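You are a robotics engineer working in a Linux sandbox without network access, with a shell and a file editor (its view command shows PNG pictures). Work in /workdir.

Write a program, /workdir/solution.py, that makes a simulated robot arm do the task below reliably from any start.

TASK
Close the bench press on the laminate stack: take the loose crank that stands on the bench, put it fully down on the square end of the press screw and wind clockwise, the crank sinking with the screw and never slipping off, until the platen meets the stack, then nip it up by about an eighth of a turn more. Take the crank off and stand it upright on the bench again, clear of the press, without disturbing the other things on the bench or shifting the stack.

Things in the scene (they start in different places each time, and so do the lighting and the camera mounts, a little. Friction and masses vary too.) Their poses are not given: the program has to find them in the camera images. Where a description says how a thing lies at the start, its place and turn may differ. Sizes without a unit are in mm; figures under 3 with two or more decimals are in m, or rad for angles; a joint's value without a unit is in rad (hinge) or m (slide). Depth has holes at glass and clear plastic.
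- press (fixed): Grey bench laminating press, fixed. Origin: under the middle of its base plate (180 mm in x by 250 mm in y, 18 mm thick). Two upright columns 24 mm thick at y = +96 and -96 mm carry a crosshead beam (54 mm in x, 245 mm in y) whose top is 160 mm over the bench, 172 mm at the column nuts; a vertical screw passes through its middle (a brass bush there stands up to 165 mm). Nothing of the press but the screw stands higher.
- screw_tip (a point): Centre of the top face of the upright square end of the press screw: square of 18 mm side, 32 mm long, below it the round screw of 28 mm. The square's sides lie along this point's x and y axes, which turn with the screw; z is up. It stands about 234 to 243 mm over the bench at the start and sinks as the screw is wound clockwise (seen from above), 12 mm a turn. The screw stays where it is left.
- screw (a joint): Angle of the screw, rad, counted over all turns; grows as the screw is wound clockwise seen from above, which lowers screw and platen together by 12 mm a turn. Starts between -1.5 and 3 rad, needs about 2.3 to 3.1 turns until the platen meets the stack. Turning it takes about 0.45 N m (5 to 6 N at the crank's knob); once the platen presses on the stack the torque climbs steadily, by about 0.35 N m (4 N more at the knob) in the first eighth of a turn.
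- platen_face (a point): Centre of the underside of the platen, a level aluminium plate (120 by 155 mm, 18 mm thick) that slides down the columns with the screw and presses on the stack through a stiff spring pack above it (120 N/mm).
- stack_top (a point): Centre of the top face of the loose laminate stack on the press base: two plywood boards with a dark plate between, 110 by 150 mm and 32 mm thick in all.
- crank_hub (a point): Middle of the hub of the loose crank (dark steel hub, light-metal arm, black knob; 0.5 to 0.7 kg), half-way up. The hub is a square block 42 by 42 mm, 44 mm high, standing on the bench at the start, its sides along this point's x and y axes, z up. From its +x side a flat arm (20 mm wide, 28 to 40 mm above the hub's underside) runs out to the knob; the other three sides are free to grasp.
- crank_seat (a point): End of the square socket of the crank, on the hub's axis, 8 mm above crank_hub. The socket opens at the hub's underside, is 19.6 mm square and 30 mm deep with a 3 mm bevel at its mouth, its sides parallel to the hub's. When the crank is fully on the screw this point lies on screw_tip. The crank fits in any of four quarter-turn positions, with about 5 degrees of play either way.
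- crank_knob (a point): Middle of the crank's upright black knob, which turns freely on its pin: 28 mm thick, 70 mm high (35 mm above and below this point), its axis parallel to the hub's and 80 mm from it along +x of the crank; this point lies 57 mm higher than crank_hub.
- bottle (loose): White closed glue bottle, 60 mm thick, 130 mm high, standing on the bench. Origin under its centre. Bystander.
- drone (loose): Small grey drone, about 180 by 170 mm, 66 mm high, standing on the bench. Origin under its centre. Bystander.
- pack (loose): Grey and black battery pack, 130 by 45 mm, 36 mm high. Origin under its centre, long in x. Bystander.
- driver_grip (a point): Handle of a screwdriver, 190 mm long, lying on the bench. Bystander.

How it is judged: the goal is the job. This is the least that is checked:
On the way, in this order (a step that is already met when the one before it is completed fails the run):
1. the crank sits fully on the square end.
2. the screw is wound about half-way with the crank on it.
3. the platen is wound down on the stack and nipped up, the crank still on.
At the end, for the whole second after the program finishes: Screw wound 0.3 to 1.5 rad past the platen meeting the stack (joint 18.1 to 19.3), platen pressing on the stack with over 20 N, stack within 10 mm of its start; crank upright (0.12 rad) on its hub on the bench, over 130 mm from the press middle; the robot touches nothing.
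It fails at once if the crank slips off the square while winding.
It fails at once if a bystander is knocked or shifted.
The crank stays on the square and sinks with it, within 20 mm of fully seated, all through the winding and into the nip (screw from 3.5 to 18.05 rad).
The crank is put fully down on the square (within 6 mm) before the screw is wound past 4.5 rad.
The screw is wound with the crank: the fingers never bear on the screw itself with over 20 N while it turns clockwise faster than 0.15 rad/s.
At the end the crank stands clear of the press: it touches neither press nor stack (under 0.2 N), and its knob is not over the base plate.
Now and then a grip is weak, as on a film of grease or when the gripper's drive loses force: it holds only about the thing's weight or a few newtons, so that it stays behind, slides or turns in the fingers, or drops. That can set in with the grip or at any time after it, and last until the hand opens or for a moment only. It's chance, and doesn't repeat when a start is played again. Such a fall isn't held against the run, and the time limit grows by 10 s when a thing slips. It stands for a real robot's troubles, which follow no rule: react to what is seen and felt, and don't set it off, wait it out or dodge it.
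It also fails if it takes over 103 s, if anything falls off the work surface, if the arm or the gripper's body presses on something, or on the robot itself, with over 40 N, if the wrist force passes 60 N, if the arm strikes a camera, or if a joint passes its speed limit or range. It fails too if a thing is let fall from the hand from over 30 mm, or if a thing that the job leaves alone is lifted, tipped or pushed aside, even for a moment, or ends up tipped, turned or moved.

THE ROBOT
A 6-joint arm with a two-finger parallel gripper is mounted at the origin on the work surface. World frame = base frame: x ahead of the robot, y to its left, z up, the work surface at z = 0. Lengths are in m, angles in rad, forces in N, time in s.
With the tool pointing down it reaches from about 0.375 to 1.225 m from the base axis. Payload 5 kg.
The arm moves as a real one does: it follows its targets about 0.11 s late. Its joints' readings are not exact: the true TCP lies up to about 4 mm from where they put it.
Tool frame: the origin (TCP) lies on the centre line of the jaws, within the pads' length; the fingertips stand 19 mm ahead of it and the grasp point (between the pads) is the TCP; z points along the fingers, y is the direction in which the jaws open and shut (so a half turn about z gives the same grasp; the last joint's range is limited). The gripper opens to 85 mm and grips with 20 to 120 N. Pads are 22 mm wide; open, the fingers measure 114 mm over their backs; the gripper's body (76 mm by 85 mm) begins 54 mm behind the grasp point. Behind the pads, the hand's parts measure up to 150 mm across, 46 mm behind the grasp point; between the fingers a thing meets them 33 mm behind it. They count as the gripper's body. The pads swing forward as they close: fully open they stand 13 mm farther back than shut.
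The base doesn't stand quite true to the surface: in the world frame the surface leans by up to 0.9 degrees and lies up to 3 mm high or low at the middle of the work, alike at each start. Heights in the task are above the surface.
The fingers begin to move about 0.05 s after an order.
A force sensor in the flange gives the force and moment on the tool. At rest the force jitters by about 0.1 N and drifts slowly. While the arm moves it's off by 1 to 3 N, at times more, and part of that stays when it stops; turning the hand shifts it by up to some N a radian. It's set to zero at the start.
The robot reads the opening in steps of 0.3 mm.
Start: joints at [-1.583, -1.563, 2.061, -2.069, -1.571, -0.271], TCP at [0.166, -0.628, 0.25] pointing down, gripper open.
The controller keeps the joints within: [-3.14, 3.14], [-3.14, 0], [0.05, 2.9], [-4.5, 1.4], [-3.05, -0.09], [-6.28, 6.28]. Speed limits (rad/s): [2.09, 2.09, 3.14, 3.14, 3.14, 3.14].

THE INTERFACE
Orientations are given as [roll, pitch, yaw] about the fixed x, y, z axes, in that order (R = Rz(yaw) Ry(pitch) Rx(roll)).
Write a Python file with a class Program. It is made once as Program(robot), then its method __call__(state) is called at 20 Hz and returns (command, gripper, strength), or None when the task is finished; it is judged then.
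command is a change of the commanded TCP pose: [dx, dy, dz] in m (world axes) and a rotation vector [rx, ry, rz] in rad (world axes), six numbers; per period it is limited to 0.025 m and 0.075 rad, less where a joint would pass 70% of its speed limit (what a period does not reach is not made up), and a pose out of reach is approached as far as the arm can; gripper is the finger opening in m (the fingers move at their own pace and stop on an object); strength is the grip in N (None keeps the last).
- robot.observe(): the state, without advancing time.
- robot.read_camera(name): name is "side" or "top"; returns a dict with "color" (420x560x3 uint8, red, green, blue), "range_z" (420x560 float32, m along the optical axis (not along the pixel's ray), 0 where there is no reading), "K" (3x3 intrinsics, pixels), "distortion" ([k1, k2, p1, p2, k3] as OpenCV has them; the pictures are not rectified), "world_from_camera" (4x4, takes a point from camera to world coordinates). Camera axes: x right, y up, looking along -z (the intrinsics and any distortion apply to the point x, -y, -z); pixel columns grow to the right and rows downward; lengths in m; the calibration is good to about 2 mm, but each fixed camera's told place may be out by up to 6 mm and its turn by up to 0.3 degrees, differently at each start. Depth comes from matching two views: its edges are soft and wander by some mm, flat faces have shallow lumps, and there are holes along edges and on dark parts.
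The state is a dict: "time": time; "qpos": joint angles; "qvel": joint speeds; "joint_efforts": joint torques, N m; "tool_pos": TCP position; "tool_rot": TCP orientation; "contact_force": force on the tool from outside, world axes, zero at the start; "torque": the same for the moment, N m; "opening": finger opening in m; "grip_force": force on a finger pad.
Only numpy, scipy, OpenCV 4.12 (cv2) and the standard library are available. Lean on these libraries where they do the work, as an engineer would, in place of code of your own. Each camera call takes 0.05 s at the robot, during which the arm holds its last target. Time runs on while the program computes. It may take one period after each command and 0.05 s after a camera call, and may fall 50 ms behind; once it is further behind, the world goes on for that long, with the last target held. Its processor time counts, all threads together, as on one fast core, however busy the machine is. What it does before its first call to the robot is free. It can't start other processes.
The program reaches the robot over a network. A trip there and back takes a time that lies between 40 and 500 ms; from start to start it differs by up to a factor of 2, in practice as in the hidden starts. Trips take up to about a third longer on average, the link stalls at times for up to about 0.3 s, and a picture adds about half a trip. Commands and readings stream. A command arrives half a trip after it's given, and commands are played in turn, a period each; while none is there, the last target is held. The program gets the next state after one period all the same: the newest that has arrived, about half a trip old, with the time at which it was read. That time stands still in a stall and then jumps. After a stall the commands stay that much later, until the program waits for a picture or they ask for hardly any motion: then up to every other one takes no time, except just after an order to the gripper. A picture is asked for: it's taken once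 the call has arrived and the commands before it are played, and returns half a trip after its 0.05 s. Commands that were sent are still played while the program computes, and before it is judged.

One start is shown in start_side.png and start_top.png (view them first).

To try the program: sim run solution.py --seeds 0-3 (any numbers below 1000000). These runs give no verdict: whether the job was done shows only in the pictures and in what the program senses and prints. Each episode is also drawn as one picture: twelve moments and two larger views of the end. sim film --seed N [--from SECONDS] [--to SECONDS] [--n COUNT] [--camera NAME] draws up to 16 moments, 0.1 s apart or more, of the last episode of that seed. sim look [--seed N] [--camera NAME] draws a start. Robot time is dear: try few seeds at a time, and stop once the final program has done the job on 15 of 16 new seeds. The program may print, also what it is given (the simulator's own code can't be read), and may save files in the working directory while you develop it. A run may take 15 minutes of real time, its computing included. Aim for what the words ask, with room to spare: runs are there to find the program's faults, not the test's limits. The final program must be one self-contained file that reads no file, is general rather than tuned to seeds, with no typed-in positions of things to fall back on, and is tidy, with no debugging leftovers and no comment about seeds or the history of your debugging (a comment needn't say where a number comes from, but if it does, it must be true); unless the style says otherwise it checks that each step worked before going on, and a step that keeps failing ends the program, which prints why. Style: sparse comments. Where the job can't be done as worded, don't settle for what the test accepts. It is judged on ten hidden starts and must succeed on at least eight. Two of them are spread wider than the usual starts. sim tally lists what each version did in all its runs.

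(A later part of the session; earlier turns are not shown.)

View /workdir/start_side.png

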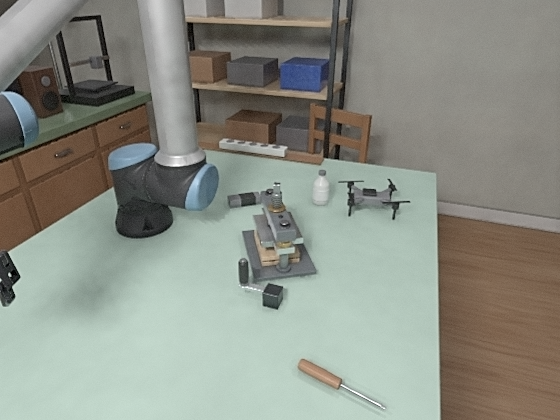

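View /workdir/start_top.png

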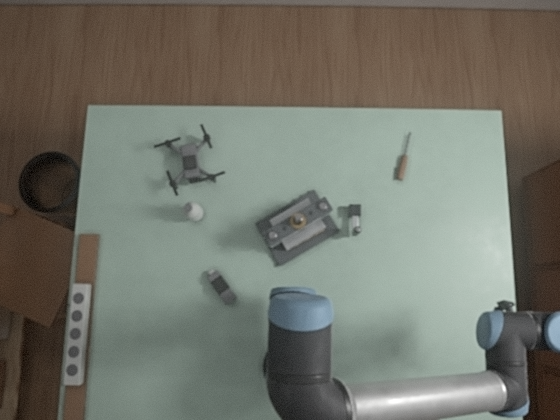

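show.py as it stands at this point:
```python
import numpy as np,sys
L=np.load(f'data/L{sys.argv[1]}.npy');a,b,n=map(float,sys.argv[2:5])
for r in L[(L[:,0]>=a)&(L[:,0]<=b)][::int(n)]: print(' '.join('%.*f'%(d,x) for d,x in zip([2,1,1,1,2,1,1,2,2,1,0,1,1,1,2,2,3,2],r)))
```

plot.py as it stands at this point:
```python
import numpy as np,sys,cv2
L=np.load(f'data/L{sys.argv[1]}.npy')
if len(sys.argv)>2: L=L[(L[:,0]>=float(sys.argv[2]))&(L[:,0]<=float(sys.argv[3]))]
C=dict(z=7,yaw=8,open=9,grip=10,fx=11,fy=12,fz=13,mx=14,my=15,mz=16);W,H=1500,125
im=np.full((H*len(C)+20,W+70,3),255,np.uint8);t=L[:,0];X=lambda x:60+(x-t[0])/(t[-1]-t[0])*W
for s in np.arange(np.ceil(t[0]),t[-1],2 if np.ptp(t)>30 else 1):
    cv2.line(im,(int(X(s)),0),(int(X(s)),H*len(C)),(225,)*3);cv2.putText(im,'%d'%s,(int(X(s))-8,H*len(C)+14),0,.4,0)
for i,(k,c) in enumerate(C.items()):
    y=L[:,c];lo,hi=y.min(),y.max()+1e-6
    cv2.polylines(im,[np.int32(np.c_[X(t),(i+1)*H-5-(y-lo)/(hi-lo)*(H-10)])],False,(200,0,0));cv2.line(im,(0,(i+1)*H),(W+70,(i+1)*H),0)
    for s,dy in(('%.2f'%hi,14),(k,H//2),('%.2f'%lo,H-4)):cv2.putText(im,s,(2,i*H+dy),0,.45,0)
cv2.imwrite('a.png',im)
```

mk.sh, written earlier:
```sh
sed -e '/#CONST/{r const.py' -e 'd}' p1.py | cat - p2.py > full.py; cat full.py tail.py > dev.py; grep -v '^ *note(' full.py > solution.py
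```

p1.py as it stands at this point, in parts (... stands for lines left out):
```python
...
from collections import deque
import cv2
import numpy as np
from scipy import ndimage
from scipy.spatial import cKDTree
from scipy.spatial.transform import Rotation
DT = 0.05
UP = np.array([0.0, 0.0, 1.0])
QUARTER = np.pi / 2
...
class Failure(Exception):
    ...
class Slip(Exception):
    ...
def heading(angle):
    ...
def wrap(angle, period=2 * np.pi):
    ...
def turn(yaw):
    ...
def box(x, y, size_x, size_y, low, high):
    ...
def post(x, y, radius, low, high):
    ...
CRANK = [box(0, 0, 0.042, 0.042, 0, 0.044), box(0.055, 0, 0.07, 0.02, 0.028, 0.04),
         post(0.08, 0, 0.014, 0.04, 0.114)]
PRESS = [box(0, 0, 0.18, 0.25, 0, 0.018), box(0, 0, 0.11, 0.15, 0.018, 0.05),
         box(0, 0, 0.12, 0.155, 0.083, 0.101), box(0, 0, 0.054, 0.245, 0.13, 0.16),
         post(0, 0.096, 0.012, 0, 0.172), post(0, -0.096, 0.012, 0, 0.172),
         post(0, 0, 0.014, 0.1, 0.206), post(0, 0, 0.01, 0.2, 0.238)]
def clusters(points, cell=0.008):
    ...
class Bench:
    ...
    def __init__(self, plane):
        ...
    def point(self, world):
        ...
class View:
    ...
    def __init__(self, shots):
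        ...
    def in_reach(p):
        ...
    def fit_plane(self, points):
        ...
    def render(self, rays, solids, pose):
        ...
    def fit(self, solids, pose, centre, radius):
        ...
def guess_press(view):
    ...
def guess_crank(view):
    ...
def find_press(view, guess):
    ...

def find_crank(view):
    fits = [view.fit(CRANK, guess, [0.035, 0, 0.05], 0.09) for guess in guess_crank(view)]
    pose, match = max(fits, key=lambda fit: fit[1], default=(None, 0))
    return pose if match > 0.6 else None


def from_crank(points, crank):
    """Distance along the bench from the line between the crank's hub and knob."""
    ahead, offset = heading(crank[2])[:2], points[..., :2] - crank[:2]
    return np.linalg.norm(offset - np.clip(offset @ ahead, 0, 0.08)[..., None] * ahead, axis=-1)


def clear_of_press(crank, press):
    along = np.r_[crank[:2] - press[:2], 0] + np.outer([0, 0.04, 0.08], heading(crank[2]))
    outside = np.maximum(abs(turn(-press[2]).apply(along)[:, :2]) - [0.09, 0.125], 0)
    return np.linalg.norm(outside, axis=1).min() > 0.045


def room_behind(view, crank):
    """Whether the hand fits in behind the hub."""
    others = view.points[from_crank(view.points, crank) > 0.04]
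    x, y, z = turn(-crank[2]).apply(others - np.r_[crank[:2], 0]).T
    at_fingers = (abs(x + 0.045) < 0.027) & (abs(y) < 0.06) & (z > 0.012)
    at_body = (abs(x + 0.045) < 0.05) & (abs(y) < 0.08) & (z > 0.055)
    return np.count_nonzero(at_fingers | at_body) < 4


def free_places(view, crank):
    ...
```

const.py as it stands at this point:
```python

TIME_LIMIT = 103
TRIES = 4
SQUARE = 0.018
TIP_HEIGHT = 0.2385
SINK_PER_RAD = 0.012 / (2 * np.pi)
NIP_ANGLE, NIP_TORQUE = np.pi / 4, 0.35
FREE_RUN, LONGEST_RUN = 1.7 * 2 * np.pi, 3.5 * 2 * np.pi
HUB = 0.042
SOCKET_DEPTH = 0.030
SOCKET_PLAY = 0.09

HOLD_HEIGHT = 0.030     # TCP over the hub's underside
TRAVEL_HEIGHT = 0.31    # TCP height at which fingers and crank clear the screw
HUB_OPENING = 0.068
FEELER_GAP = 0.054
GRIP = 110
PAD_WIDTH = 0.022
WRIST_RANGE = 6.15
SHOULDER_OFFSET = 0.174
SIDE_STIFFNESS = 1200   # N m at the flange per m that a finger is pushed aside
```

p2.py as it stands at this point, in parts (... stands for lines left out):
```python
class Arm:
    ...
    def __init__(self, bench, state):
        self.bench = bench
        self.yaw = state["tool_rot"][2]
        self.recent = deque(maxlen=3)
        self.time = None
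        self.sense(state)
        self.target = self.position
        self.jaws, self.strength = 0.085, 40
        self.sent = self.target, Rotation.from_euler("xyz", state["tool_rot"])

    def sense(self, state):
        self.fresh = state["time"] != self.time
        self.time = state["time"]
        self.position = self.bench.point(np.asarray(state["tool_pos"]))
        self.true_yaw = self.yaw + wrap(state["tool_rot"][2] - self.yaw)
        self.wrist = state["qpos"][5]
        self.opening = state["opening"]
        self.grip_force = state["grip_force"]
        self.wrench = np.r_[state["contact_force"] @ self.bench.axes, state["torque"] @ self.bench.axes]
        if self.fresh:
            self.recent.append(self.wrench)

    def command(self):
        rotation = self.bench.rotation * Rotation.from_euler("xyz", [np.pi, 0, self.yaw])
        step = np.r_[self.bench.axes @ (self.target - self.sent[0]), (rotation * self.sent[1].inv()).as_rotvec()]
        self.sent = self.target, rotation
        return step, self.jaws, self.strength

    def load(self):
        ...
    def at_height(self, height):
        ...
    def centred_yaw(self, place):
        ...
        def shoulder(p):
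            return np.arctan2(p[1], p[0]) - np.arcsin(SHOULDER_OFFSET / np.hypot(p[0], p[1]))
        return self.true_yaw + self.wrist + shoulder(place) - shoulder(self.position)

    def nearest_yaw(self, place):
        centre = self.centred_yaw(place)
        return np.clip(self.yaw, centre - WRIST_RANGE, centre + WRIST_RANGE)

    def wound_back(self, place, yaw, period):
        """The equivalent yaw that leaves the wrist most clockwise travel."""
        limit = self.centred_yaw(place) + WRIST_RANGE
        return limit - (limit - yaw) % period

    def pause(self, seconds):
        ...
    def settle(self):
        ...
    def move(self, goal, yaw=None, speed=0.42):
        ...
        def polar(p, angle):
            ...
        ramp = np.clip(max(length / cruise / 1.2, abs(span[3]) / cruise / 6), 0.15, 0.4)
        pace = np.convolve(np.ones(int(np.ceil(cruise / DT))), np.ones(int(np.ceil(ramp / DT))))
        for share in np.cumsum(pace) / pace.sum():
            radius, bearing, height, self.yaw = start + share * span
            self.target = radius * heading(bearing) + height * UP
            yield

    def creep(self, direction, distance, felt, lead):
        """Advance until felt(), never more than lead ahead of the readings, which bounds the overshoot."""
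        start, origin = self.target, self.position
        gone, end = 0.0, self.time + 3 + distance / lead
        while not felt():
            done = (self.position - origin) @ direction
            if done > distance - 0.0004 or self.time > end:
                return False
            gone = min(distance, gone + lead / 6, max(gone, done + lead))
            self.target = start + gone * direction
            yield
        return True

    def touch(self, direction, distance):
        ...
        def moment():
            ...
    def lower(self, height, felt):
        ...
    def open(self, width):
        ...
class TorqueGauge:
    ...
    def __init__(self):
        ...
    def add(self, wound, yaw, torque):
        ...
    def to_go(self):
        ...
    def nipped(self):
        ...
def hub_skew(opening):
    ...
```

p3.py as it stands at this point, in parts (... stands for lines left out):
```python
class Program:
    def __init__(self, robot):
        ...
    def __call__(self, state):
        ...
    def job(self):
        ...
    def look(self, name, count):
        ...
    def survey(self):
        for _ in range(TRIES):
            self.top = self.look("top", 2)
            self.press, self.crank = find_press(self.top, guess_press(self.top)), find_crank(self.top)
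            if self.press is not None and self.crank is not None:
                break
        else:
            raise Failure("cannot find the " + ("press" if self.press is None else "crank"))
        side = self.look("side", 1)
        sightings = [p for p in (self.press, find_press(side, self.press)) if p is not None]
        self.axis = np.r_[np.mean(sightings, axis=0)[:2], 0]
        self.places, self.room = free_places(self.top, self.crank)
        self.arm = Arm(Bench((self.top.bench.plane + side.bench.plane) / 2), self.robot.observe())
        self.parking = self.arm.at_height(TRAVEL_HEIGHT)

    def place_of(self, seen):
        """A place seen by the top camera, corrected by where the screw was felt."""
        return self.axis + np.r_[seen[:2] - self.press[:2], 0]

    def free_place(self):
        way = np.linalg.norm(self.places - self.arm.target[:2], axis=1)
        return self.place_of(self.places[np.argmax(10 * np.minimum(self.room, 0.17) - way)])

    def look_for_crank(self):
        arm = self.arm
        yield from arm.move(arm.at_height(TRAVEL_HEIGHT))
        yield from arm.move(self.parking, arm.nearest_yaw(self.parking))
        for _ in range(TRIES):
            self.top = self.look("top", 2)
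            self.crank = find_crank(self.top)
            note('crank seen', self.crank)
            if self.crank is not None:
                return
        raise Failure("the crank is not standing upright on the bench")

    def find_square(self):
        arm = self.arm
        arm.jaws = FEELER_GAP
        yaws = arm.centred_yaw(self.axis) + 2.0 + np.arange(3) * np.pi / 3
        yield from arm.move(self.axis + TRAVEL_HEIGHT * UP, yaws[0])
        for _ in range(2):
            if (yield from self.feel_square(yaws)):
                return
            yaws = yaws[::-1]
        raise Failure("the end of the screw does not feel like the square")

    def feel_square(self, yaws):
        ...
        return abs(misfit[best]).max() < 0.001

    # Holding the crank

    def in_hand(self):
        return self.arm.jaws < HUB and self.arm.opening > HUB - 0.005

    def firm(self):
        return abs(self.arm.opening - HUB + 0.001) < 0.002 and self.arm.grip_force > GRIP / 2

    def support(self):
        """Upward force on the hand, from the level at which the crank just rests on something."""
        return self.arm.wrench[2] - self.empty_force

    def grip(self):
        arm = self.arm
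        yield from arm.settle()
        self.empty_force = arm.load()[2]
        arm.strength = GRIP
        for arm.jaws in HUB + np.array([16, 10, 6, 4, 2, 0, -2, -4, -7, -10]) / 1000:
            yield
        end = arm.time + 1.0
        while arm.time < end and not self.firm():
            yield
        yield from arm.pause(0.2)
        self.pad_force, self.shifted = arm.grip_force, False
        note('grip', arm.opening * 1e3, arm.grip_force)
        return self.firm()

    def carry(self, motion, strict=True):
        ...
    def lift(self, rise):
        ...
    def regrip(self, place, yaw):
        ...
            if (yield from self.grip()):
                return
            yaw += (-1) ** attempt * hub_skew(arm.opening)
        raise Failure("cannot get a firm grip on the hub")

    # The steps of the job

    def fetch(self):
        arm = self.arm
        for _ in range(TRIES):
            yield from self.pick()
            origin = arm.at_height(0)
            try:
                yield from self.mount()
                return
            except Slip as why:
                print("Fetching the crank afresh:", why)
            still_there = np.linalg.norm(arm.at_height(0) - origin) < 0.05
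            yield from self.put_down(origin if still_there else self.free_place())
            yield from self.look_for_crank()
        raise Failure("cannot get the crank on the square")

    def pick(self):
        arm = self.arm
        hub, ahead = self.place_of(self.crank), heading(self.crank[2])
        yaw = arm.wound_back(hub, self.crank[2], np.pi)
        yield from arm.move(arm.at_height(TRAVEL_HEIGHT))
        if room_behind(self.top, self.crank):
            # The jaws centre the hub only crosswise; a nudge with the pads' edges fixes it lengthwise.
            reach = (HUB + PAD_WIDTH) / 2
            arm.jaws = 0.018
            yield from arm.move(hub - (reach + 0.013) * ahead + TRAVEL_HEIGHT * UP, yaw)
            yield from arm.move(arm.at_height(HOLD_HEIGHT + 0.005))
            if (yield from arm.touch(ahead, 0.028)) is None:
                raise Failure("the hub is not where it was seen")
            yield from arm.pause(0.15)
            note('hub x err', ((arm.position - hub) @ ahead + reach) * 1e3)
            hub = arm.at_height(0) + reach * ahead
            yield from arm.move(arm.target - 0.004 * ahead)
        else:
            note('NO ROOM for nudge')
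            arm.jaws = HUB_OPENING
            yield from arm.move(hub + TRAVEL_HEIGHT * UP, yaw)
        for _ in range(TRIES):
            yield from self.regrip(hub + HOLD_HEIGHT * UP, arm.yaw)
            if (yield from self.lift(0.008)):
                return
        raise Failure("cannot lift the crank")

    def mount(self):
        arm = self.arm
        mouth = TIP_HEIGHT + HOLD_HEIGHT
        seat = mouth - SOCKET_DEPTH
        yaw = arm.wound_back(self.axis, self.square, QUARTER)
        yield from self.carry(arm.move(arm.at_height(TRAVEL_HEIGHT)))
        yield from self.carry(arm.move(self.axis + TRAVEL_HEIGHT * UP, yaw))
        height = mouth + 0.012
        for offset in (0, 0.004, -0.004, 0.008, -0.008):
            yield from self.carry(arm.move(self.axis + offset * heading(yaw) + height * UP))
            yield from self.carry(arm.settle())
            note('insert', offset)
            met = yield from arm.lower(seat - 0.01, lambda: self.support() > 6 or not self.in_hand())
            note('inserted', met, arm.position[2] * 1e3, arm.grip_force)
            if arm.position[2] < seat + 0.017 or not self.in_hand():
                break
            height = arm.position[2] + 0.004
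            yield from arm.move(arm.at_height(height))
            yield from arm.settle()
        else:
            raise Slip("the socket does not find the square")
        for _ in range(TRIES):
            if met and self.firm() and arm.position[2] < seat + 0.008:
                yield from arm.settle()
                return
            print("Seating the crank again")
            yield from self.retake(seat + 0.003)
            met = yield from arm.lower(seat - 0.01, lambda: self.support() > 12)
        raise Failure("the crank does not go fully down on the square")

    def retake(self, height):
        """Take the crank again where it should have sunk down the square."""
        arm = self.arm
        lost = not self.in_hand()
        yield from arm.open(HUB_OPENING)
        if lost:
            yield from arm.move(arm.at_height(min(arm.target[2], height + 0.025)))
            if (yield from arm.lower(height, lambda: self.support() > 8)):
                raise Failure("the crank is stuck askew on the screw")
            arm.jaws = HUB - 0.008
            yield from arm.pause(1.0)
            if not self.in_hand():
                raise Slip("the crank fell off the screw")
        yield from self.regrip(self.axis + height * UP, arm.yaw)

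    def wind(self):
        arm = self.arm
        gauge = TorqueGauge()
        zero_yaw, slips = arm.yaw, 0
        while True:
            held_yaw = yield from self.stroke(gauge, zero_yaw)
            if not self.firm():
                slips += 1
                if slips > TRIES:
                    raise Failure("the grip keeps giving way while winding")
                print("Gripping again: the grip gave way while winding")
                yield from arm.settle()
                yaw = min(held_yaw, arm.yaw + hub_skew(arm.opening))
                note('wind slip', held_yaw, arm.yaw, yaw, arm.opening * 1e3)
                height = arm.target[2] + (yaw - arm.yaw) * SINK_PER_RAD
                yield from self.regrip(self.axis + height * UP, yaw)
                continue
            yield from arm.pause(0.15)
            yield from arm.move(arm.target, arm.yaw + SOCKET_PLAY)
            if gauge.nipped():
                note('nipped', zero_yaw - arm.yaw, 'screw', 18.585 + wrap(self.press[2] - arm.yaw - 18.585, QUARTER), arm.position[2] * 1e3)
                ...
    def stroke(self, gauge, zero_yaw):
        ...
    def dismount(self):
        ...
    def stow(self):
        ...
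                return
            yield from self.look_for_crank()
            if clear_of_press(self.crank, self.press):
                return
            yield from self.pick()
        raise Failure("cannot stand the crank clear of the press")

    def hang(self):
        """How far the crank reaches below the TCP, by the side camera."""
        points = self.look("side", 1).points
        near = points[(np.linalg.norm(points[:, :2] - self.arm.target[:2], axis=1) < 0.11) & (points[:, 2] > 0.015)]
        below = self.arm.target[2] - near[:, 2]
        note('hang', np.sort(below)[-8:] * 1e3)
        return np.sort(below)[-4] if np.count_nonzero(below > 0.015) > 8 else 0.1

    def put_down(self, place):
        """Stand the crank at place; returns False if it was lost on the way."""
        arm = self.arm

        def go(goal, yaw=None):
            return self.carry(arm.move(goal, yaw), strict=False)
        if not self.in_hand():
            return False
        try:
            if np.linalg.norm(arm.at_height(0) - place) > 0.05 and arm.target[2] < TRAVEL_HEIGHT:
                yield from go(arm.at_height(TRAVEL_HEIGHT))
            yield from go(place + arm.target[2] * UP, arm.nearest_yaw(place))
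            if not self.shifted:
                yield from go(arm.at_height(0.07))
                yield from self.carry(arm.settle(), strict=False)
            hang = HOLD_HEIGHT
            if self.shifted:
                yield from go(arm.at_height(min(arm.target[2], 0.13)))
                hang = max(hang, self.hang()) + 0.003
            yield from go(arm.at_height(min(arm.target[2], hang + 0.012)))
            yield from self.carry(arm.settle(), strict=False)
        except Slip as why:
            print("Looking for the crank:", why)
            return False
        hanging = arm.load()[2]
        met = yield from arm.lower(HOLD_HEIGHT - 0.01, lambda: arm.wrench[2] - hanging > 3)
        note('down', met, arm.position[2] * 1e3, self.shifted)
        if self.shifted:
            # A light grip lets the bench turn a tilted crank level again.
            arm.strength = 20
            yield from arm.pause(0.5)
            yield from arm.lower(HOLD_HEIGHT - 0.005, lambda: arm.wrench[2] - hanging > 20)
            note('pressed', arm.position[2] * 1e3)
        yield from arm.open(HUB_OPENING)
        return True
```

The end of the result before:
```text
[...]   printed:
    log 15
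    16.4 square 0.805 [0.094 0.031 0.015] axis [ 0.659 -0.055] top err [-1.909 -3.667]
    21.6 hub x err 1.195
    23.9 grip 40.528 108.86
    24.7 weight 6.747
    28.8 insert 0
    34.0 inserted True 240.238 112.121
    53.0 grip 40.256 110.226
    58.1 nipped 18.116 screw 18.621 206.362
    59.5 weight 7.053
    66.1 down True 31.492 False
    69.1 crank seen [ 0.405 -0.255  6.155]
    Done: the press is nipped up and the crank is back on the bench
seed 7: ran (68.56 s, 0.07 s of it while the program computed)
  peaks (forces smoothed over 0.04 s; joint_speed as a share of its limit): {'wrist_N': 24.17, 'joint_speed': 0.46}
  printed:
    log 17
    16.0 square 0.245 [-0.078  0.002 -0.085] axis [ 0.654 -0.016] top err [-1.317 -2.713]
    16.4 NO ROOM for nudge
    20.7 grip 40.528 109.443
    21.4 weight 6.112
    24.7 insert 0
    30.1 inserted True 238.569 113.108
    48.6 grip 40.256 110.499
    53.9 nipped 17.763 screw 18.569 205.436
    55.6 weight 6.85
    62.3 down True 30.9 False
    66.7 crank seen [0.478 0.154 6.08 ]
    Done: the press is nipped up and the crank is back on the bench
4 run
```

```bash
cd /workdir; cat > inj.py <<'E'

_Q = Program
class Program(_Q):
    n = None; over = False
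    def __call__(s, st):
        out = _Q.__call__(s, st)
        if out is None: return None
        stage, delay, ticks, width = FAULT
        g, names = s.steps, []
        while g is not None: names.append(g.__name__); g = g.gi_yieldfrom
        if s.n is None and stage in names: s.n = 0
        if s.n is not None and not s.over:
            s.n += 1
            if s.n > delay:
                if s.n == delay + 1: note('INJECT', FAULT)
                if s.n > delay + ticks or out[1] > .05: s.over = True
                else: return out[0], width, out[2]
        return out
E
cat > f.sh <<'E'
(cat dev.py; echo "FAULT=$2"; cat inj.py) > fault.py; sim run fault.py --seeds $1 | grep -v -e square -e '^1 run'
E
sh f.sh 8 "('mount',28,3,.0422)"; sh f.sh 9 "('stroke',60,999,.056)"; sh f.sh 10 "('put_down',12,8,.0417)"
```

```text
seed 8: ran (35.49 s, 0.18 s of it while the program computed)
  peaks (forces smoothed over 0.04 s; joint_speed as a share of its limit): {'wrist_N': 14.76, 'joint_speed': 0.6}
  printed:
    log 18
    24.3 hub x err 6.165
    26.9 grip 40.528 109.927
    27.7 weight 6.411
    29.1 INJECT ('mount', 28, 3, 0.0422)
    Fetching the crank afresh: the crank moved in the fingers
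    Looking for the crank: the crank left the fingers
    32.0 crank seen None
    32.0 crank seen None
    32.0 crank seen None
    32.0 crank seen None
    Stopped: the crank is not standing upright on the bench
seed 8 drawn, picture: /workdir/pics/film_32_8.png
seed 9: ran (75.33 s, 0.1 s of it while the program computed)
  peaks (forces smoothed over 0.04 s; joint_speed as a share of its limit): {'wrist_N': 19.44, 'joint_speed': 0.46}
  printed:
    log 19
    22.1 hub x err 4.744
    24.4 grip 40.8 109.297
    25.2 weight 6.413
    28.5 insert 0
    34.0 inserted True 242.128 112.417
    37.3 INJECT ('stroke', 60, 999, 0.056)
    Gripping again: the grip gave way while winding
    38.4 wind slip 0.622 -0.011 0.448 56.032
    40.5 grip 41.616 105.943
    55.4 grip 40.528 124.722
    62.5 nipped 19.782 screw 18.694 205.354
    64.0 weight 7.031
    70.5 down True 31.314 False
    73.5 crank seen [ 0.45  -0.283  0.61 ]
    Done: the press is nipped up and the crank is back on the bench
seed 9 drawn, picture: /workdir/pics/film_33_9.png
seed 10: ran (99.1 s, 0.07 s of it while the program computed)
  peaks (forces smoothed over 0.04 s; joint_speed as a share of its limit): {'wrist_N': 36.02, 'joint_speed': 0.46}
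  printed:
    log 20
    21.2 hub x err 0.18
    23.6 grip 40.528 107.714
    24.3 weight 5.605
    Fetching the crank afresh: the crank moved in the fingers
    26.4 INJECT ('put_down', 12, 8, 0.0417)
    27.5 hang [113.725 114.118 114.12  114.22  114.269 114.338 114.802 114.968]
    40.2 down True 35.421 True
    41.0 pressed 35.029
    45.9 crank seen [0.471 0.393 1.477]
    52.9 hub x err 0.393
    55.2 grip 40.528 110.065
    55.9 weight 5.386
    58.9 insert 0
    64.3 inserted True 239.377 113.068
    82.4 grip 40.528 109.931
    87.3 nipped 17.031 screw 18.578 207.493
    Gripping again: the crank moved in the fingers
    89.9 grip 40.528 109.039
    90.9 weight 6.041
    96.9 down True 31.46 False
    No time left for a last look at the crank
    Done: the press is nipped up and the crank is back on the bench
seed 10 drawn, picture: /workdir/pics/film_34_10.png
```

```bash
cd /workdir; python3 show.py 20 23.2 26 2; echo; python3 show.py 20 86.8 89 3; echo;  python3 show.py 18 29.2 30 1; python3 plot.py 19 33 72; python3 - <<'E'
import pickle,cv2,numpy as np
ims=[pickle.load(open(f'data/P{k}.pkl','rb'))[0][0]['color'][100:330,140:420,::-1] for k in('18_0','18_2','20_2')]
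cv2.imwrite('b.png',cv2.resize(np.hstack(ims),None,fx=2.2,fy=2.2,interpolation=cv2.INTER_CUBIC))
E
```

View /workdir/a.png

View /workdir/b.png

```text
23.23 381.8 238.7 30.0 4.48 381.8 238.7 29.97 4.48 46.5 0 0.4 0.9 0.2 0.01 0.02 -0.027 -4.32
23.32 381.8 238.7 30.0 4.48 381.8 238.8 29.97 4.48 42.4 7 2.3 -0.8 6.1 -0.27 -0.48 -0.066 -4.32
23.42 381.8 238.7 30.0 4.48 382.2 238.8 30.31 4.48 40.8 106 -7.0 -1.1 30.0 -0.44 2.40 -0.017 -4.32
23.52 381.8 238.7 30.0 4.48 382.4 238.9 30.43 4.48 40.5 108 -2.6 0.4 14.5 -0.05 1.11 -0.001 -4.32
23.62 381.8 238.7 30.7 4.48 382.4 238.9 30.43 4.48 40.5 108 -2.2 0.3 14.7 -0.06 1.10 -0.011 -4.32
23.73 381.8 238.7 34.0 4.48 382.4 238.9 30.43 4.48 40.5 108 -2.2 -0.1 14.2 -0.07 1.11 -0.014 -4.32
23.82 381.8 238.7 37.3 4.48 382.3 238.9 30.51 4.48 40.5 109 2.0 1.5 2.7 0.23 -0.32 -0.033 -4.32
23.92 381.8 238.7 38.0 4.48 381.5 238.7 31.26 4.48 40.5 110 0.6 1.2 -6.2 -0.09 0.10 -0.035 -4.32
24.02 381.8 238.7 38.0 4.48 381.4 238.7 34.55 4.48 40.5 110 0.3 1.3 -5.9 -0.08 0.03 -0.023 -4.32
24.12 381.8 238.7 38.0 4.48 381.5 238.7 36.99 4.48 40.5 110 0.7 1.2 -5.7 -0.09 0.03 -0.031 -4.32
24.22 381.8 238.7 38.0 4.48 381.5 238.7 37.63 4.48 40.5 110 0.7 1.0 -5.9 -0.09 0.04 -0.043 -4.32
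24.32 381.8 238.7 41.0 4.48 381.5 238.7 37.74 4.48 40.5 110 1.0 1.3 -6.0 -0.09 0.05 -0.037 -4.32
24.43 381.8 238.7 55.9 4.48 381.5 238.7 37.74 4.48 40.5 110 0.8 1.4 -6.0 -0.09 0.03 -0.036 -4.32
24.52 381.8 238.7 82.8 4.48 381.4 238.6 38.06 4.48 40.5 110 0.7 0.1 -7.0 -0.10 0.03 -0.046 -4.32
24.62 381.8 238.7 121.7 4.48 381.1 238.6 44.80 4.48 40.5 110 1.4 1.8 -6.7 -0.10 0.04 -0.043 -4.32
24.72 381.8 238.7 163.5 4.48 381.2 238.6 60.30 4.48 40.5 110 1.5 0.9 -7.6 -0.11 0.04 -0.038 -4.32
24.82 381.8 238.7 205.4 4.48 381.6 238.7 91.36 4.48 40.5 110 0.6 -0.3 -8.4 -0.11 0.03 -0.033 -4.32
24.93 381.8 238.7 247.2 4.48 382.2 238.8 129.99 4.48 40.5 110 1.8 1.8 -5.8 -0.09 0.01 -0.040 -4.31
25.02 381.8 238.7 280.1 4.48 382.5 238.9 171.48 4.48 40.5 110 -0.0 1.9 -5.9 -0.09 0.02 -0.049 -4.31
25.12 381.8 238.7 301.0 4.48 382.6 238.9 213.33 4.48 40.5 110 1.3 1.8 -7.7 -0.10 0.04 -0.049 -4.31
25.23 381.8 238.7 310.0 4.48 382.6 238.9 252.78 4.48 40.5 110 0.2 1.5 -3.5 -0.09 0.03 -0.041 -4.31
25.32 387.8 235.2 310.0 4.49 382.4 238.9 282.98 4.48 40.5 110 0.9 0.0 -4.1 -0.09 0.04 -0.039 -4.31
25.42 401.5 226.5 310.0 4.51 382.2 238.8 300.38 4.48 40.5 110 0.3 0.9 -3.3 -0.10 0.03 -0.037 -4.31
25.52 422.9 211.5 310.0 4.54 383.7 237.7 308.37 4.49 40.5 110 0.1 1.8 -3.9 0.03 0.24 -0.042 -4.32
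25.62 449.2 190.1 310.0 4.57 390.4 233.4 309.42 4.49 40.5 110 -0.4 2.4 -4.9 0.09 0.31 -0.037 -4.34
25.73 474.5 166.2 310.0 4.61 406.6 222.8 309.58 4.52 40.5 110 -2.9 1.8 -4.6 0.13 0.27 -0.018 -4.39
25.82 487.0 155.8 310.0 4.62 427.0 208.0 309.65 4.54 40.3 112 -0.9 2.6 -4.7 0.07 0.27 -0.022 -4.46
25.93 488.7 168.4 310.0 4.62 454.3 185.2 309.66 4.58 40.0 118 -0.5 -0.4 -5.9 -0.10 0.09 -0.017 -4.55

86.83 585.1 -6.9 207.3 -2.89 585.2 -6.9 207.59 -2.84 40.5 111 5.1 1.5 1.6 -0.22 -0.01 0.769 2.53
86.98 585.1 -6.9 207.3 -2.89 585.2 -6.9 207.50 -2.89 40.5 111 3.7 1.2 2.2 -0.24 0.02 0.805 2.58
87.12 585.1 -6.9 207.3 -2.85 585.2 -6.9 207.49 -2.89 40.5 111 4.3 1.7 2.2 -0.25 0.01 0.801 2.58
87.28 585.1 -6.9 207.3 -2.80 585.2 -6.9 207.49 -2.89 40.5 111 4.2 1.2 2.4 -0.20 0.01 0.494 2.58
87.43 585.1 -6.9 207.3 -2.80 585.2 -6.9 207.50 -2.83 40.5 110 4.2 3.3 2.7 0.18 0.05 -0.094 2.52
87.58 585.1 -6.9 207.3 -2.80 585.2 -6.9 207.49 -2.81 40.5 111 3.8 2.8 2.8 0.24 0.07 -0.108 2.50
87.73 585.1 -6.9 208.0 -2.80 585.2 -6.9 207.51 -2.80 40.5 111 3.4 2.7 3.1 0.24 0.09 -0.099 2.50
87.88 585.1 -6.9 213.3 -2.80 585.2 -6.9 207.49 -2.80 40.5 111 3.6 2.6 2.7 0.22 0.07 -0.104 2.50
88.03 585.1 -6.9 219.3 -2.80 584.7 -6.7 208.72 -2.80 40.5 111 4.5 2.1 -6.1 0.04 -0.29 -0.081 2.50
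88.17 585.1 -6.9 221.3 -2.80 584.7 -6.8 213.73 -2.80 41.3 41 3.0 1.7 -3.1 -0.09 0.18 -0.047 2.50
88.33 585.1 -6.9 221.3 -2.80 584.8 -6.7 219.35 -2.80 42.4 0 3.1 2.1 -1.4 -0.02 0.19 -0.080 2.50
88.47 585.1 -6.9 221.3 -2.80 585.2 -6.9 221.26 -2.80 62.8 0 3.6 1.9 -0.2 -0.04 0.09 -0.092 2.50
88.63 585.1 -6.9 209.7 -2.80 585.1 -6.9 221.32 -2.80 68.0 0 3.1 1.9 -0.7 -0.03 0.09 -0.095 2.50
88.78 585.1 -6.9 207.3 -2.80 585.3 -6.9 218.97 -2.80 68.0 0 3.6 1.7 0.9 -0.04 0.08 -0.085 2.50
88.93 585.1 -6.9 207.3 -2.80 585.0 -6.9 209.26 -2.80 68.0 0 3.0 2.7 -1.3 -0.02 0.09 -0.082 2.50

29.23 478.6 -79.5 310.0 5.04 447.5 -205.1 309.44 5.13 40.5 112 0.1 -1.6 -6.6 -0.29 0.08 -0.018 -5.91
29.27 480.3 -59.4 310.0 5.02 452.7 -191.0 309.44 5.12 40.5 112 0.9 -2.1 -5.0 -0.15 0.02 -0.020 -5.87
29.32 481.2 -39.4 310.0 5.01 458.8 -172.7 309.43 5.11 40.5 112 2.0 -0.4 -7.0 -0.03 -0.05 -0.023 -5.82
29.38 482.0 -41.5 310.0 5.01 465.2 -150.4 309.43 5.09 41.9 12 -0.0 -0.4 -5.7 0.05 -0.07 -0.016 -5.75
29.42 483.5 -45.9 310.0 5.01 469.3 -134.1 309.64 5.08 42.2 0 0.1 -1.5 -0.3 0.01 -0.08 -0.014 -5.71
29.47 485.7 -52.4 310.0 5.01 473.5 -114.5 309.91 5.06 42.2 0 1.4 -0.8 -0.8 0.01 -0.07 -0.015 -5.65
29.52 488.5 -61.2 310.0 5.01 476.7 -94.6 310.01 5.05 40.8 0 0.4 -1.7 -2.3 0.02 -0.06 -0.017 -5.60
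29.57 488.5 -61.2 310.0 5.01 479.4 -71.3 310.03 5.03 32.9 0 1.6 1.6 -0.4 0.17 -0.09 0.001 -5.53
29.62 488.5 -61.2 310.0 5.01 480.7 -55.2 310.04 5.02 32.1 0 0.7 5.1 -1.3 0.82 -0.01 -0.012 -5.49
29.67 488.5 -61.2 310.0 5.01 481.4 -48.5 310.04 5.02 32.1 0 -0.1 3.8 -0.5 0.62 0.04 -0.003 -5.47
29.72 488.5 -61.2 310.0 5.01 482.6 -46.9 310.01 5.01 32.1 0 -0.2 3.0 0.2 0.41 0.07 0.002 -5.46
29.77 488.8 -63.5 310.0 5.01 484.4 -50.1 310.04 5.01 32.1 0 -0.3 2.6 -0.9 0.29 0.07 0.002 -5.47
29.82 489.4 -68.0 310.0 5.00 486.7 -55.9 310.08 5.01 32.1 0 0.8 -2.3 -0.6 -0.17 -0.07 0.000 -5.47
29.86 490.2 -74.8 310.0 5.00 487.5 -58.1 310.07 5.01 32.1 0 0.4 -2.2 0.3 -0.14 -0.05 0.002 -5.48
29.90 491.2 -84.0 310.0 4.99 488.0 -59.7 310.09 5.01 32.1 0 0.1 -0.7 0.5 -0.07 -0.02 0.002 -5.48
29.97 492.2 -95.5 310.0 4.99 488.3 -60.8 310.00 5.01 32.1 0 0.2 0.3 0.0 -0.01 0.00 0.005 -5.48
```

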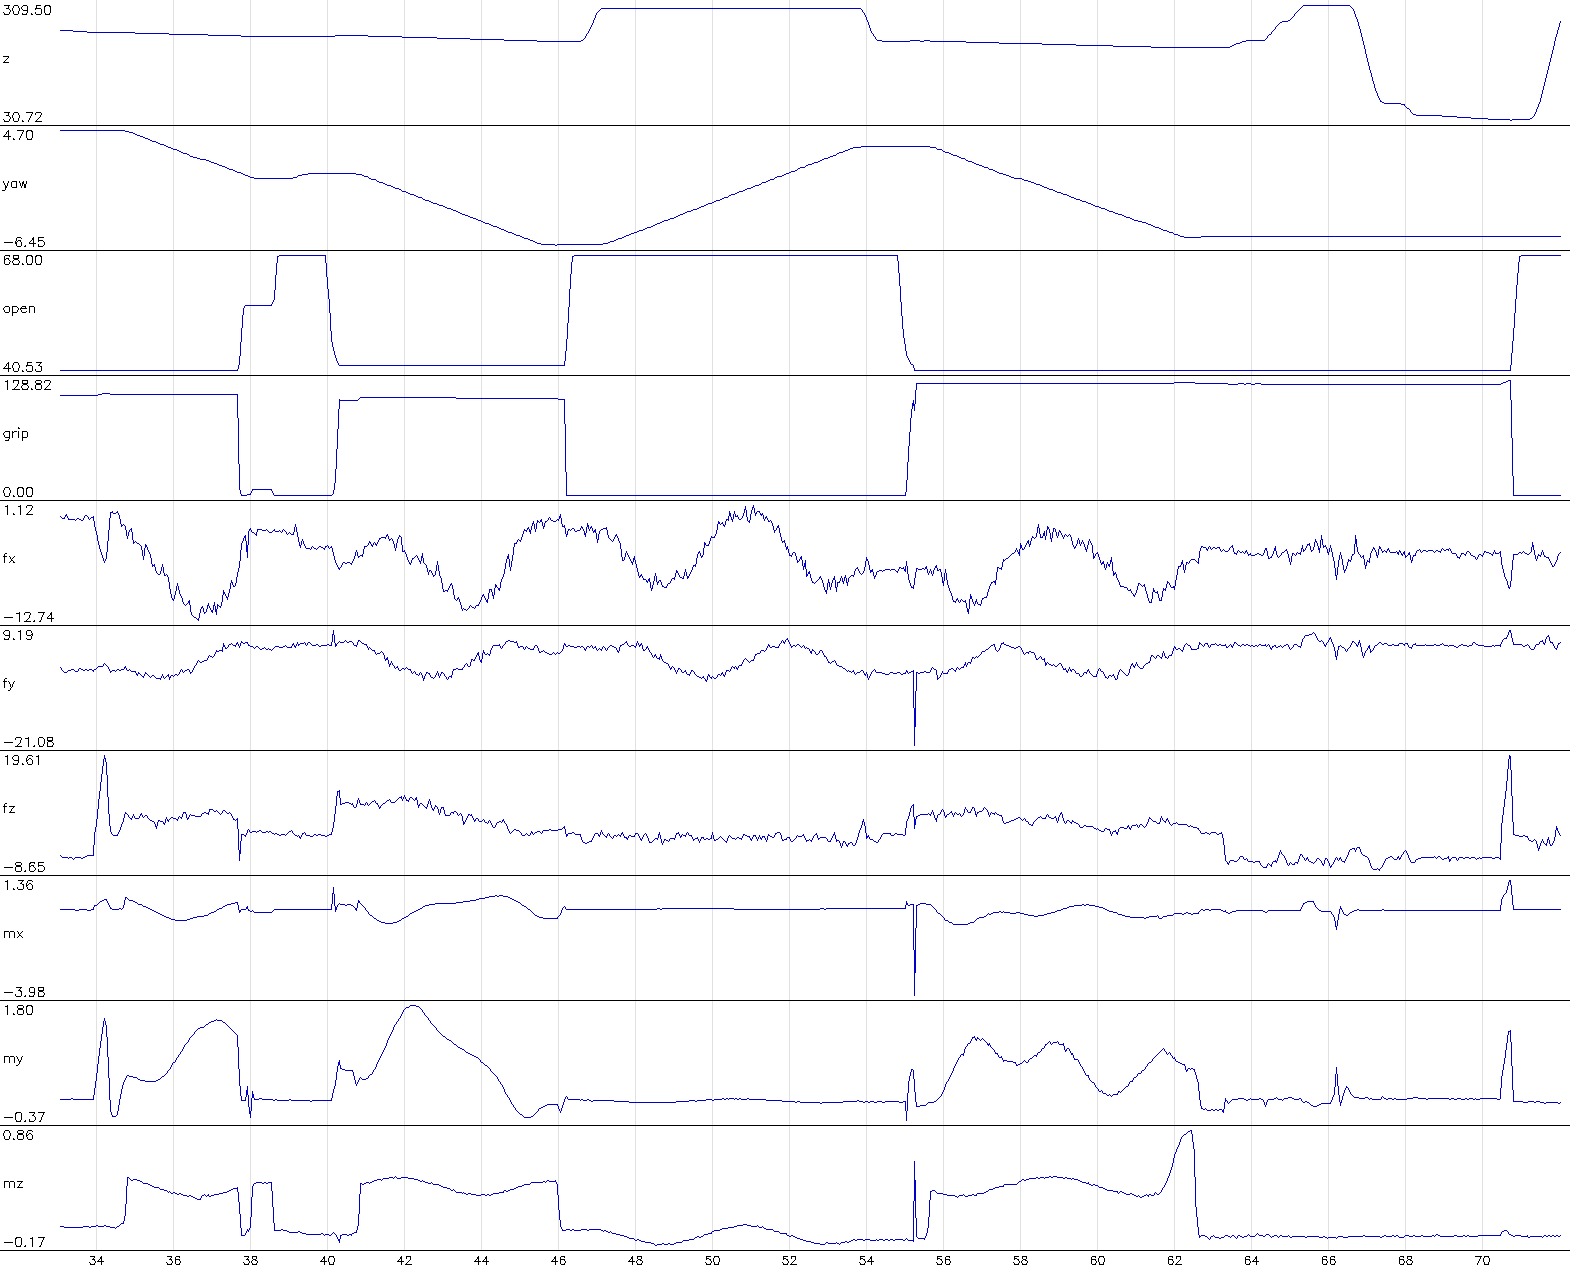

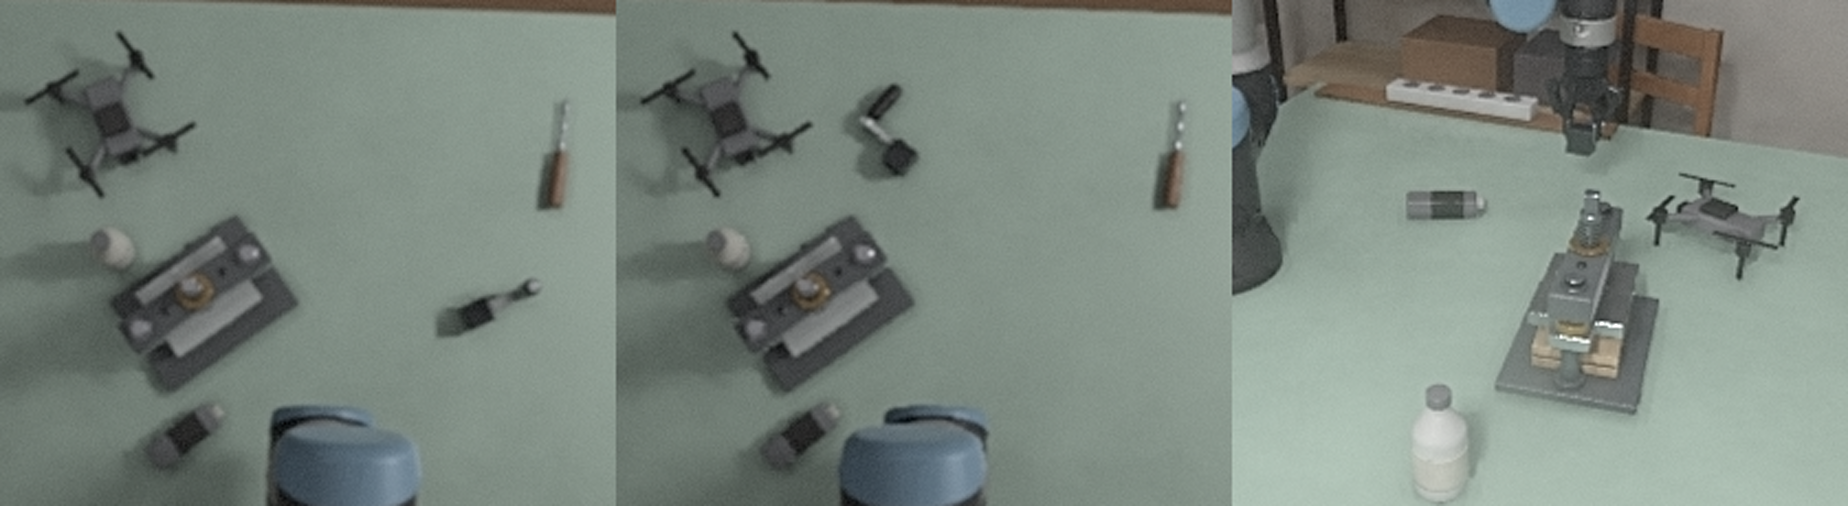

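```bash
cd /workdir; python3 - <<'E'
def sub(f,*pairs):
    s=open(f).read()
    for a,b in pairs:
        assert s.count(a)==1,(f,a,s.count(a)); s=s.replace(a,b)
    open(f,'w').write(s)
sub('p1.py',('def from_crank(','''def find_fallen(view, others):
    """Pose of a crank lying on its side, and the side (+1 left, -1 right) to which its knob points."""
    raised = view.points[(view.points[:, 2] > 0.016) & (view.points[:, 2] < 0.06)]
    new = raised[others.query(raised, distance_upper_bound=0.012)[0] > 0.012]
    blob = max(clusters(new, 0.012), key=len, default=new)[:, :2]
    if len(blob) < 60:
        return None
    fits = []
    for side in (1, -1):
        roll = Rotation.from_rotvec([-side * QUARTER, 0, 0])
        solids = []
        for normals, low, high in CRANK:
            rise = roll.apply(normals) @ UP * HUB / 2
            solids.append((roll.apply(normals), low + rise, high + rise))
        plan = np.mgrid[-0.02:0.1:0.004, -0.12:0.12:0.004, 0.02:0.03].reshape(3, -1).T
        plan = plan[np.any([((plan @ n.T > low) & (plan @ n.T < high)).all(1) for n, low, high in solids], axis=0)]
        outline, spread = cKDTree(plan - plan.mean(0)), np.c_[blob - blob.mean(0), np.zeros(len(blob))]
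        yaw = min(np.arange(0, 2 * np.pi, 0.1), key=lambda a: outline.query(turn(-a).apply(spread))[0].mean())
        guess = np.r_[blob.mean(0) - turn(yaw).apply(plan.mean(0))[:2], yaw]
        fits.append((*view.fit(solids, guess, plan.mean(0), 0.1), side))
    pose, match, side = max(fits, key=lambda fit: fit[1])
    return (pose, side) if match > 0.6 else None


def plan_roll(pose, side, others):
    """The hand's lean at the start of rolling a fallen crank upright, or None if there is no room."""
    along = side * heading(pose[2] + QUARTER)
    pivot = np.r_[pose[:2], 0] + 0.08 * heading(pose[2])
    backs, radii = np.array([[0, 0.06, 0.13, 0.2, 0.28, 0.39], [0.05, 0.08, 0.065, 0.065, 0.08, 0.19]])
    for start in np.radians([30, 40, 20]):
        for rolled in np.linspace(0, ROLL, 5):
            knob = pivot + Rotation.from_rotvec(rolled * np.cross(along, UP)).apply(KNOB_HOLD * along + HUB / 2 * UP)
            balls = knob + np.outer(backs, np.sin(start - rolled) * along + np.cos(start - rolled) * UP)
            if (others.query(balls)[0] < radii).any() or not 0.38 < np.hypot(*balls[-1, :2]) < 1.1:
                break
        else:
            return start
    return None


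def from_crank('''),
('def room_behind(view, crank)','def room_behind(crank, others)'),
('''    others = view.points[from_crank(view.points, crank) > 0.04]
''',''),('apply(others - np','apply(others.data - np'),(' & (z > 0.012)',''))
sub('const.py',('GRIP =','''KNOB_HOLD = 0.09        # where a fallen crank's knob is held, from the hub's underside
ROLL = np.radians(75)   # well past the point at which a fallen crank tips upright
GRIP ='''),('HUB = 0.042','HUB, KNOB = 0.042, 0.028'))
sub('p2.py',('''        self.yaw = state["tool_rot"][2]
''','''        self.yaw, self.pitch = state["tool_rot"][2], 0.0
'''),('[np.pi, 0, self.yaw]','[np.pi, self.pitch, self.yaw]'),
('''        self.true_yaw = self.yaw + wrap(state["tool_rot"][2] - self.yaw)
''','''        jaw_axis = Rotation.from_euler("xyz", state["tool_rot"]).as_matrix()[:, 1] @ self.bench.axes
        self.true_yaw = self.yaw + wrap(np.arctan2(-jaw_axis[0], jaw_axis[1]) - self.yaw)
'''),
('''    def wound_back(''','''    def middle_yaw(self, place, yaw):
        centre = self.centred_yaw(place)
        return centre + wrap(yaw - centre, np.pi) + np.pi * np.clip(np.round((self.yaw - centre) / np.pi), -1, 1)

    def wound_back('''),
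('''    def creep(''','''    def lean(self, pitch, pivot):
        """Swing the hand about a line through pivot, parallel to the jaws' travel."""
        start, offset = self.pitch, self.target - pivot
        for phase in np.linspace(0, np.pi, int(abs(pitch - start) / 0.035) + 4):
            self.pitch = start + (pitch - start) * (1 - np.cos(phase)) / 2
            self.target = pivot + Rotation.from_rotvec((self.pitch - start) * heading(self.yaw + QUARTER)).apply(offset)
            yield

    def creep('''))
s=open('p3.py').read()
def between(a,b): return s[s.index(a):s.index(b)]
sub('p3.py',
('''            self.top = self.look("top", 2)
            self.press, self.crank = find_press(self.top, guess_press(self.top)), find_crank(self.top)''',
'''            top = self.look("top", 2)
            self.press, self.crank = find_press(top, guess_press(top)), find_crank(top)'''),
('''free_places(self.top, self.crank)
''','''free_places(top, self.crank)
        self.others = cKDTree(top.points[(top.points[:, 2] > 0.012) & (from_crank(top.points, self.crank) > 0.05)])
'''),('self.top.bench','top.bench'),
(between('    def look_for_crank','    def find_square'),'''    def look_for_crank(self):
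        """Find the crank on the bench, standing it up if it has fallen over."""
        arm = self.arm
        for _ in range(TRIES):
            yield from arm.move(arm.at_height(TRAVEL_HEIGHT))
            yield from arm.move(self.parking, arm.nearest_yaw(self.parking))
            top = self.look("top", 2)
            self.crank = find_crank(top)
            note('crank seen', self.crank)
            if self.crank is not None:
                return
            fallen = find_fallen(top, self.others)
            if fallen:
                print("Standing the fallen crank up")
                yield from self.stand_up(*fallen)
        raise Failure("the crank is not standing on the bench and cannot be stood up")

'''),
('''    def firm(self):
        return abs(self.arm.opening - HUB''','''    def firm(self, width=HUB):
        return abs(self.arm.opening - width'''),
('def grip(self):','def grip(self, width=HUB):'),
('''        for arm.jaws in HUB + np.array([16, 10, 6, 4, 2, 0, -2, -4, -7, -10]) / 1000:
''','''        for gap in (16, 10, 6, 3, 1, 0, -1, -2, -4, -10):
            arm.jaws = width + gap / 1000
'''),('arm.time < end and not self.firm()','arm.time < end and not self.firm(width)'),('return self.firm()','return self.firm(width)'),
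(between('    def fetch','    def mount'),'''    def fetch(self):
        arm = self.arm
        for _ in range(TRIES):
            if not (yield from self.pick()):
                yield from self.look_for_crank()
                continue
            origin, knob_side = arm.at_height(0), self.crank[2] - arm.yaw
            try:
                yield from self.mount()
                return
            except Slip as why:
                print("Fetching the crank afresh:", why)
            still_there = np.linalg.norm(arm.at_height(0) - origin) < 0.05
            if (yield from self.put_down(origin if still_there else self.free_place())):
                self.crank = np.r_[(arm.target - self.axis + self.press)[:2], arm.yaw + knob_side]
            else:
                yield from self.look_for_crank()
        raise Failure("cannot get the crank on the square")

    def pick(self):
        """Take the crank by its hub and lift it just off the bench; returns whether that worked."""
        arm = self.arm
        hub, ahead = self.place_of(self.crank), heading(self.crank[2])
        reach = (HUB + PAD_WIDTH) / 2
        nudge = room_behind(self.crank, self.others)
        start = hub - nudge * (reach + 0.015) * ahead
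        if arm.target[2] > 0.1 or np.linalg.norm(arm.at_height(0) - hub) > 0.01:
            yield from arm.move(arm.at_height(TRAVEL_HEIGHT))
            arm.jaws = NUDGE_OPENING if nudge else HUB_OPENING
            yield from arm.move(start + TRAVEL_HEIGHT * UP, arm.wound_back(hub, self.crank[2], np.pi))
        if nudge:
            # The jaws centre the hub only crosswise; a nudge with the pads' edges fixes it lengthwise.
            yield from arm.move(start + (HOLD_HEIGHT + 0.005) * UP)
            yield from arm.settle()
            yield from arm.open(NUDGE_OPENING)
            if (yield from arm.touch(ahead, 0.035)) is None:
                return False
            yield from arm.pause(0.15)
            note('hub x err', ((arm.position - hub) @ ahead + reach) * 1e3)
            hub = arm.at_height(0) + reach * ahead
            yield from arm.move(arm.target - 0.004 * ahead)
        for _ in range(TRIES):
            yield from self.regrip(hub + HOLD_HEIGHT * UP, arm.yaw)
            if (yield from self.lift(0.008)):
                return True
        yield from arm.open(HUB_OPENING)
        return False

    def stand_up(self, pose, side):
        """Roll a fallen crank over its hub's lower edge by the knob."""
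        arm = self.arm
        if plan_roll(pose, side, self.others) is None:
            pose = yield from self.make_room(pose, side)
        lean = plan_roll(pose, side, self.others)
        note('roll', pose, side, lean)
        along = side * heading(pose[2] + QUARTER)
        pivot = self.place_of(pose) + 0.08 * heading(pose[2])
        hold = pivot + KNOB_HOLD * along + (HUB / 2 + 0.007) * UP
        yaw = arm.middle_yaw(hold, pose[2] + QUARTER)
        sign = np.sign(heading(yaw) @ along)
        arm.jaws = KNOB + 0.028
        yield from arm.move(np.r_[hold[:2], arm.target[2]], yaw)
        yield from arm.move(hold + 0.06 * UP)
        yield from arm.lean(sign * lean, arm.target)
        yield from arm.move(hold, speed=0.15)
        if (yield from self.grip(KNOB)):
            yield from arm.move(hold + 0.004 * UP)
            yield from arm.lean(sign * (lean - ROLL), pivot + 0.004 * UP)
            yield from arm.pause(0.15)
        yield from arm.open(KNOB + 0.028)
        yield from arm.move(arm.target + 0.07 * (np.sin(arm.pitch) * heading(yaw) + UP), speed=0.15)
        yield from arm.lean(0, arm.target)

    def make_room(self, pose, side):
        """Move a fallen crank, still on its side, to where it can be rolled; returns its new pose."""
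        arm = self.arm
        roomy = self.places[self.room > min(0.16, self.room.max() - 0.01)][::15]
        middle = side * 0.022 * np.array([0, 1, 0])
        options = [(np.r_[place, 0], change) for place in roomy for change in np.arange(-3, 4) * np.pi / 4]
        for place, change in sorted(options, key=lambda o: np.linalg.norm(o[0][:2] - pose[:2]) + 0.2 * abs(o[1])):
            new = np.r_[(place - turn(pose[2] + change).apply(middle))[:2], pose[2] + change]
            if plan_roll(new, side, self.others) is not None:
                break
        else:
            raise Failure("no room to stand the fallen crank up")
        hub = self.place_of(pose) + turn(pose[2]).apply(middle)
        arm.jaws = HUB_OPENING
        yield from arm.move(hub + TRAVEL_HEIGHT * UP, arm.middle_yaw(hub, pose[2] + change / 2) - change / 2)
        yield from arm.move(arm.at_height(0.026))
        if not (yield from self.grip(0.044)):
            raise Failure("cannot grip the fallen crank")
        way = np.linspace(hub, place, 10) + 0.05 * UP
        yield from arm.move(arm.at_height(0.05 if self.others.query(way)[0].min() > 0.15 else TRAVEL_HEIGHT))
        yield from arm.move(self.place_of(place) + arm.target[2] * UP, arm.yaw + change)
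        yield from arm.move(arm.at_height(0.033))
        yield from arm.settle()
        if not self.firm(0.044):
            raise Failure("the fallen crank slipped again")
        yield from arm.open(HUB_OPENING)
        yield from arm.move(arm.at_height(0.09))
        return new

'''),
(between('    def hang','    def put_down'),'''    def hang(self):
        """How far the crank reaches below the TCP, by the side camera."""
        yield from self.arm.pause(0.2)
        x, y, z = turn(-self.arm.yaw).apply(self.look("side", 1).points - self.arm.target).T
        below = np.sort(-z[(abs(x) < 0.12) & (abs(y) < 0.035) & (z < 0) & (z > 0.02 - self.arm.target[2])])
        gaps = np.flatnonzero(below[3:] - below[:-3] > 0.008)
        note('hang', len(below), below[gaps] * 1e3, below[-6:] * 1e3)
        if len(below) < 10:
            return 0.08
        return below[gaps[0]] if len(gaps) else below[-2]

'''),('max(hang, self.hang())','max(hang, (yield from self.hang()))'))
sub('const.py',('FEELER_GAP','NUDGE_OPENING = 0.018\nFEELER_GAP'))
E
sh mk.sh
cat > drop.py <<'E'

_Q = Program
class Program(_Q):
    def job(s):
        s.survey(); a = s.arm
        yield from s.pick()
        yield from a.move(a.at_height(TRAVEL_HEIGHT))
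        p = s.free_place()
        yield from a.move(p + TRAVEL_HEIGHT * UP, a.nearest_yaw(p))
        yield from a.move(a.at_height(.033)); yield from a.settle(); yield from a.open(.068)
        ah = heading(s.crank[2]); sd = heading(s.crank[2] + QUARTER) * (-1) ** s.k
        yield from a.move(a.at_height(.16)); yield from a.move(p + .08 * ah + .16 * UP, a.middle_yaw(p, a.yaw + QUARTER))
        sg = np.sign(heading(a.yaw) @ sd)
        yield from a.move(a.at_height(.10)); yield from s.grip(KNOB); yield from a.move(a.at_height(.104))
        yield from a.lean(sg * .8, p + .021 * sd); yield from a.settle(); yield from a.open(.06)
        yield from a.move(a.target + .1 * (UP + sd)); yield from a.lean(0, a.target)
        note('toppled')
        yield from s.look_for_crank()
E
cat dev.py drop.py > fault.py; sim run fault.py --seeds 12-13
```

```text
seed 12: ran (14.03 s, 0.15 s of it while the program computed)
  peaks (forces smoothed over 0.04 s; joint_speed as a share of its limit): {'wrist_N': 3.48, 'joint_speed': 0.43}
  printed:
    log 22
    Stopped: the arm does not reach its target
seed 13: ran (14.17 s, 0.15 s of it while the program computed)
  peaks (forces smoothed over 0.04 s; joint_speed as a share of its limit): {'wrist_N': 5.13, 'joint_speed': 0.43}
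  printed:
    log 21
    Stopped: the arm does not reach its target
seed 12 drawn, picture: /workdir/pics/film_36_12.png
seed 13 drawn, picture: /workdir/pics/film_36_13.png
2 run
```

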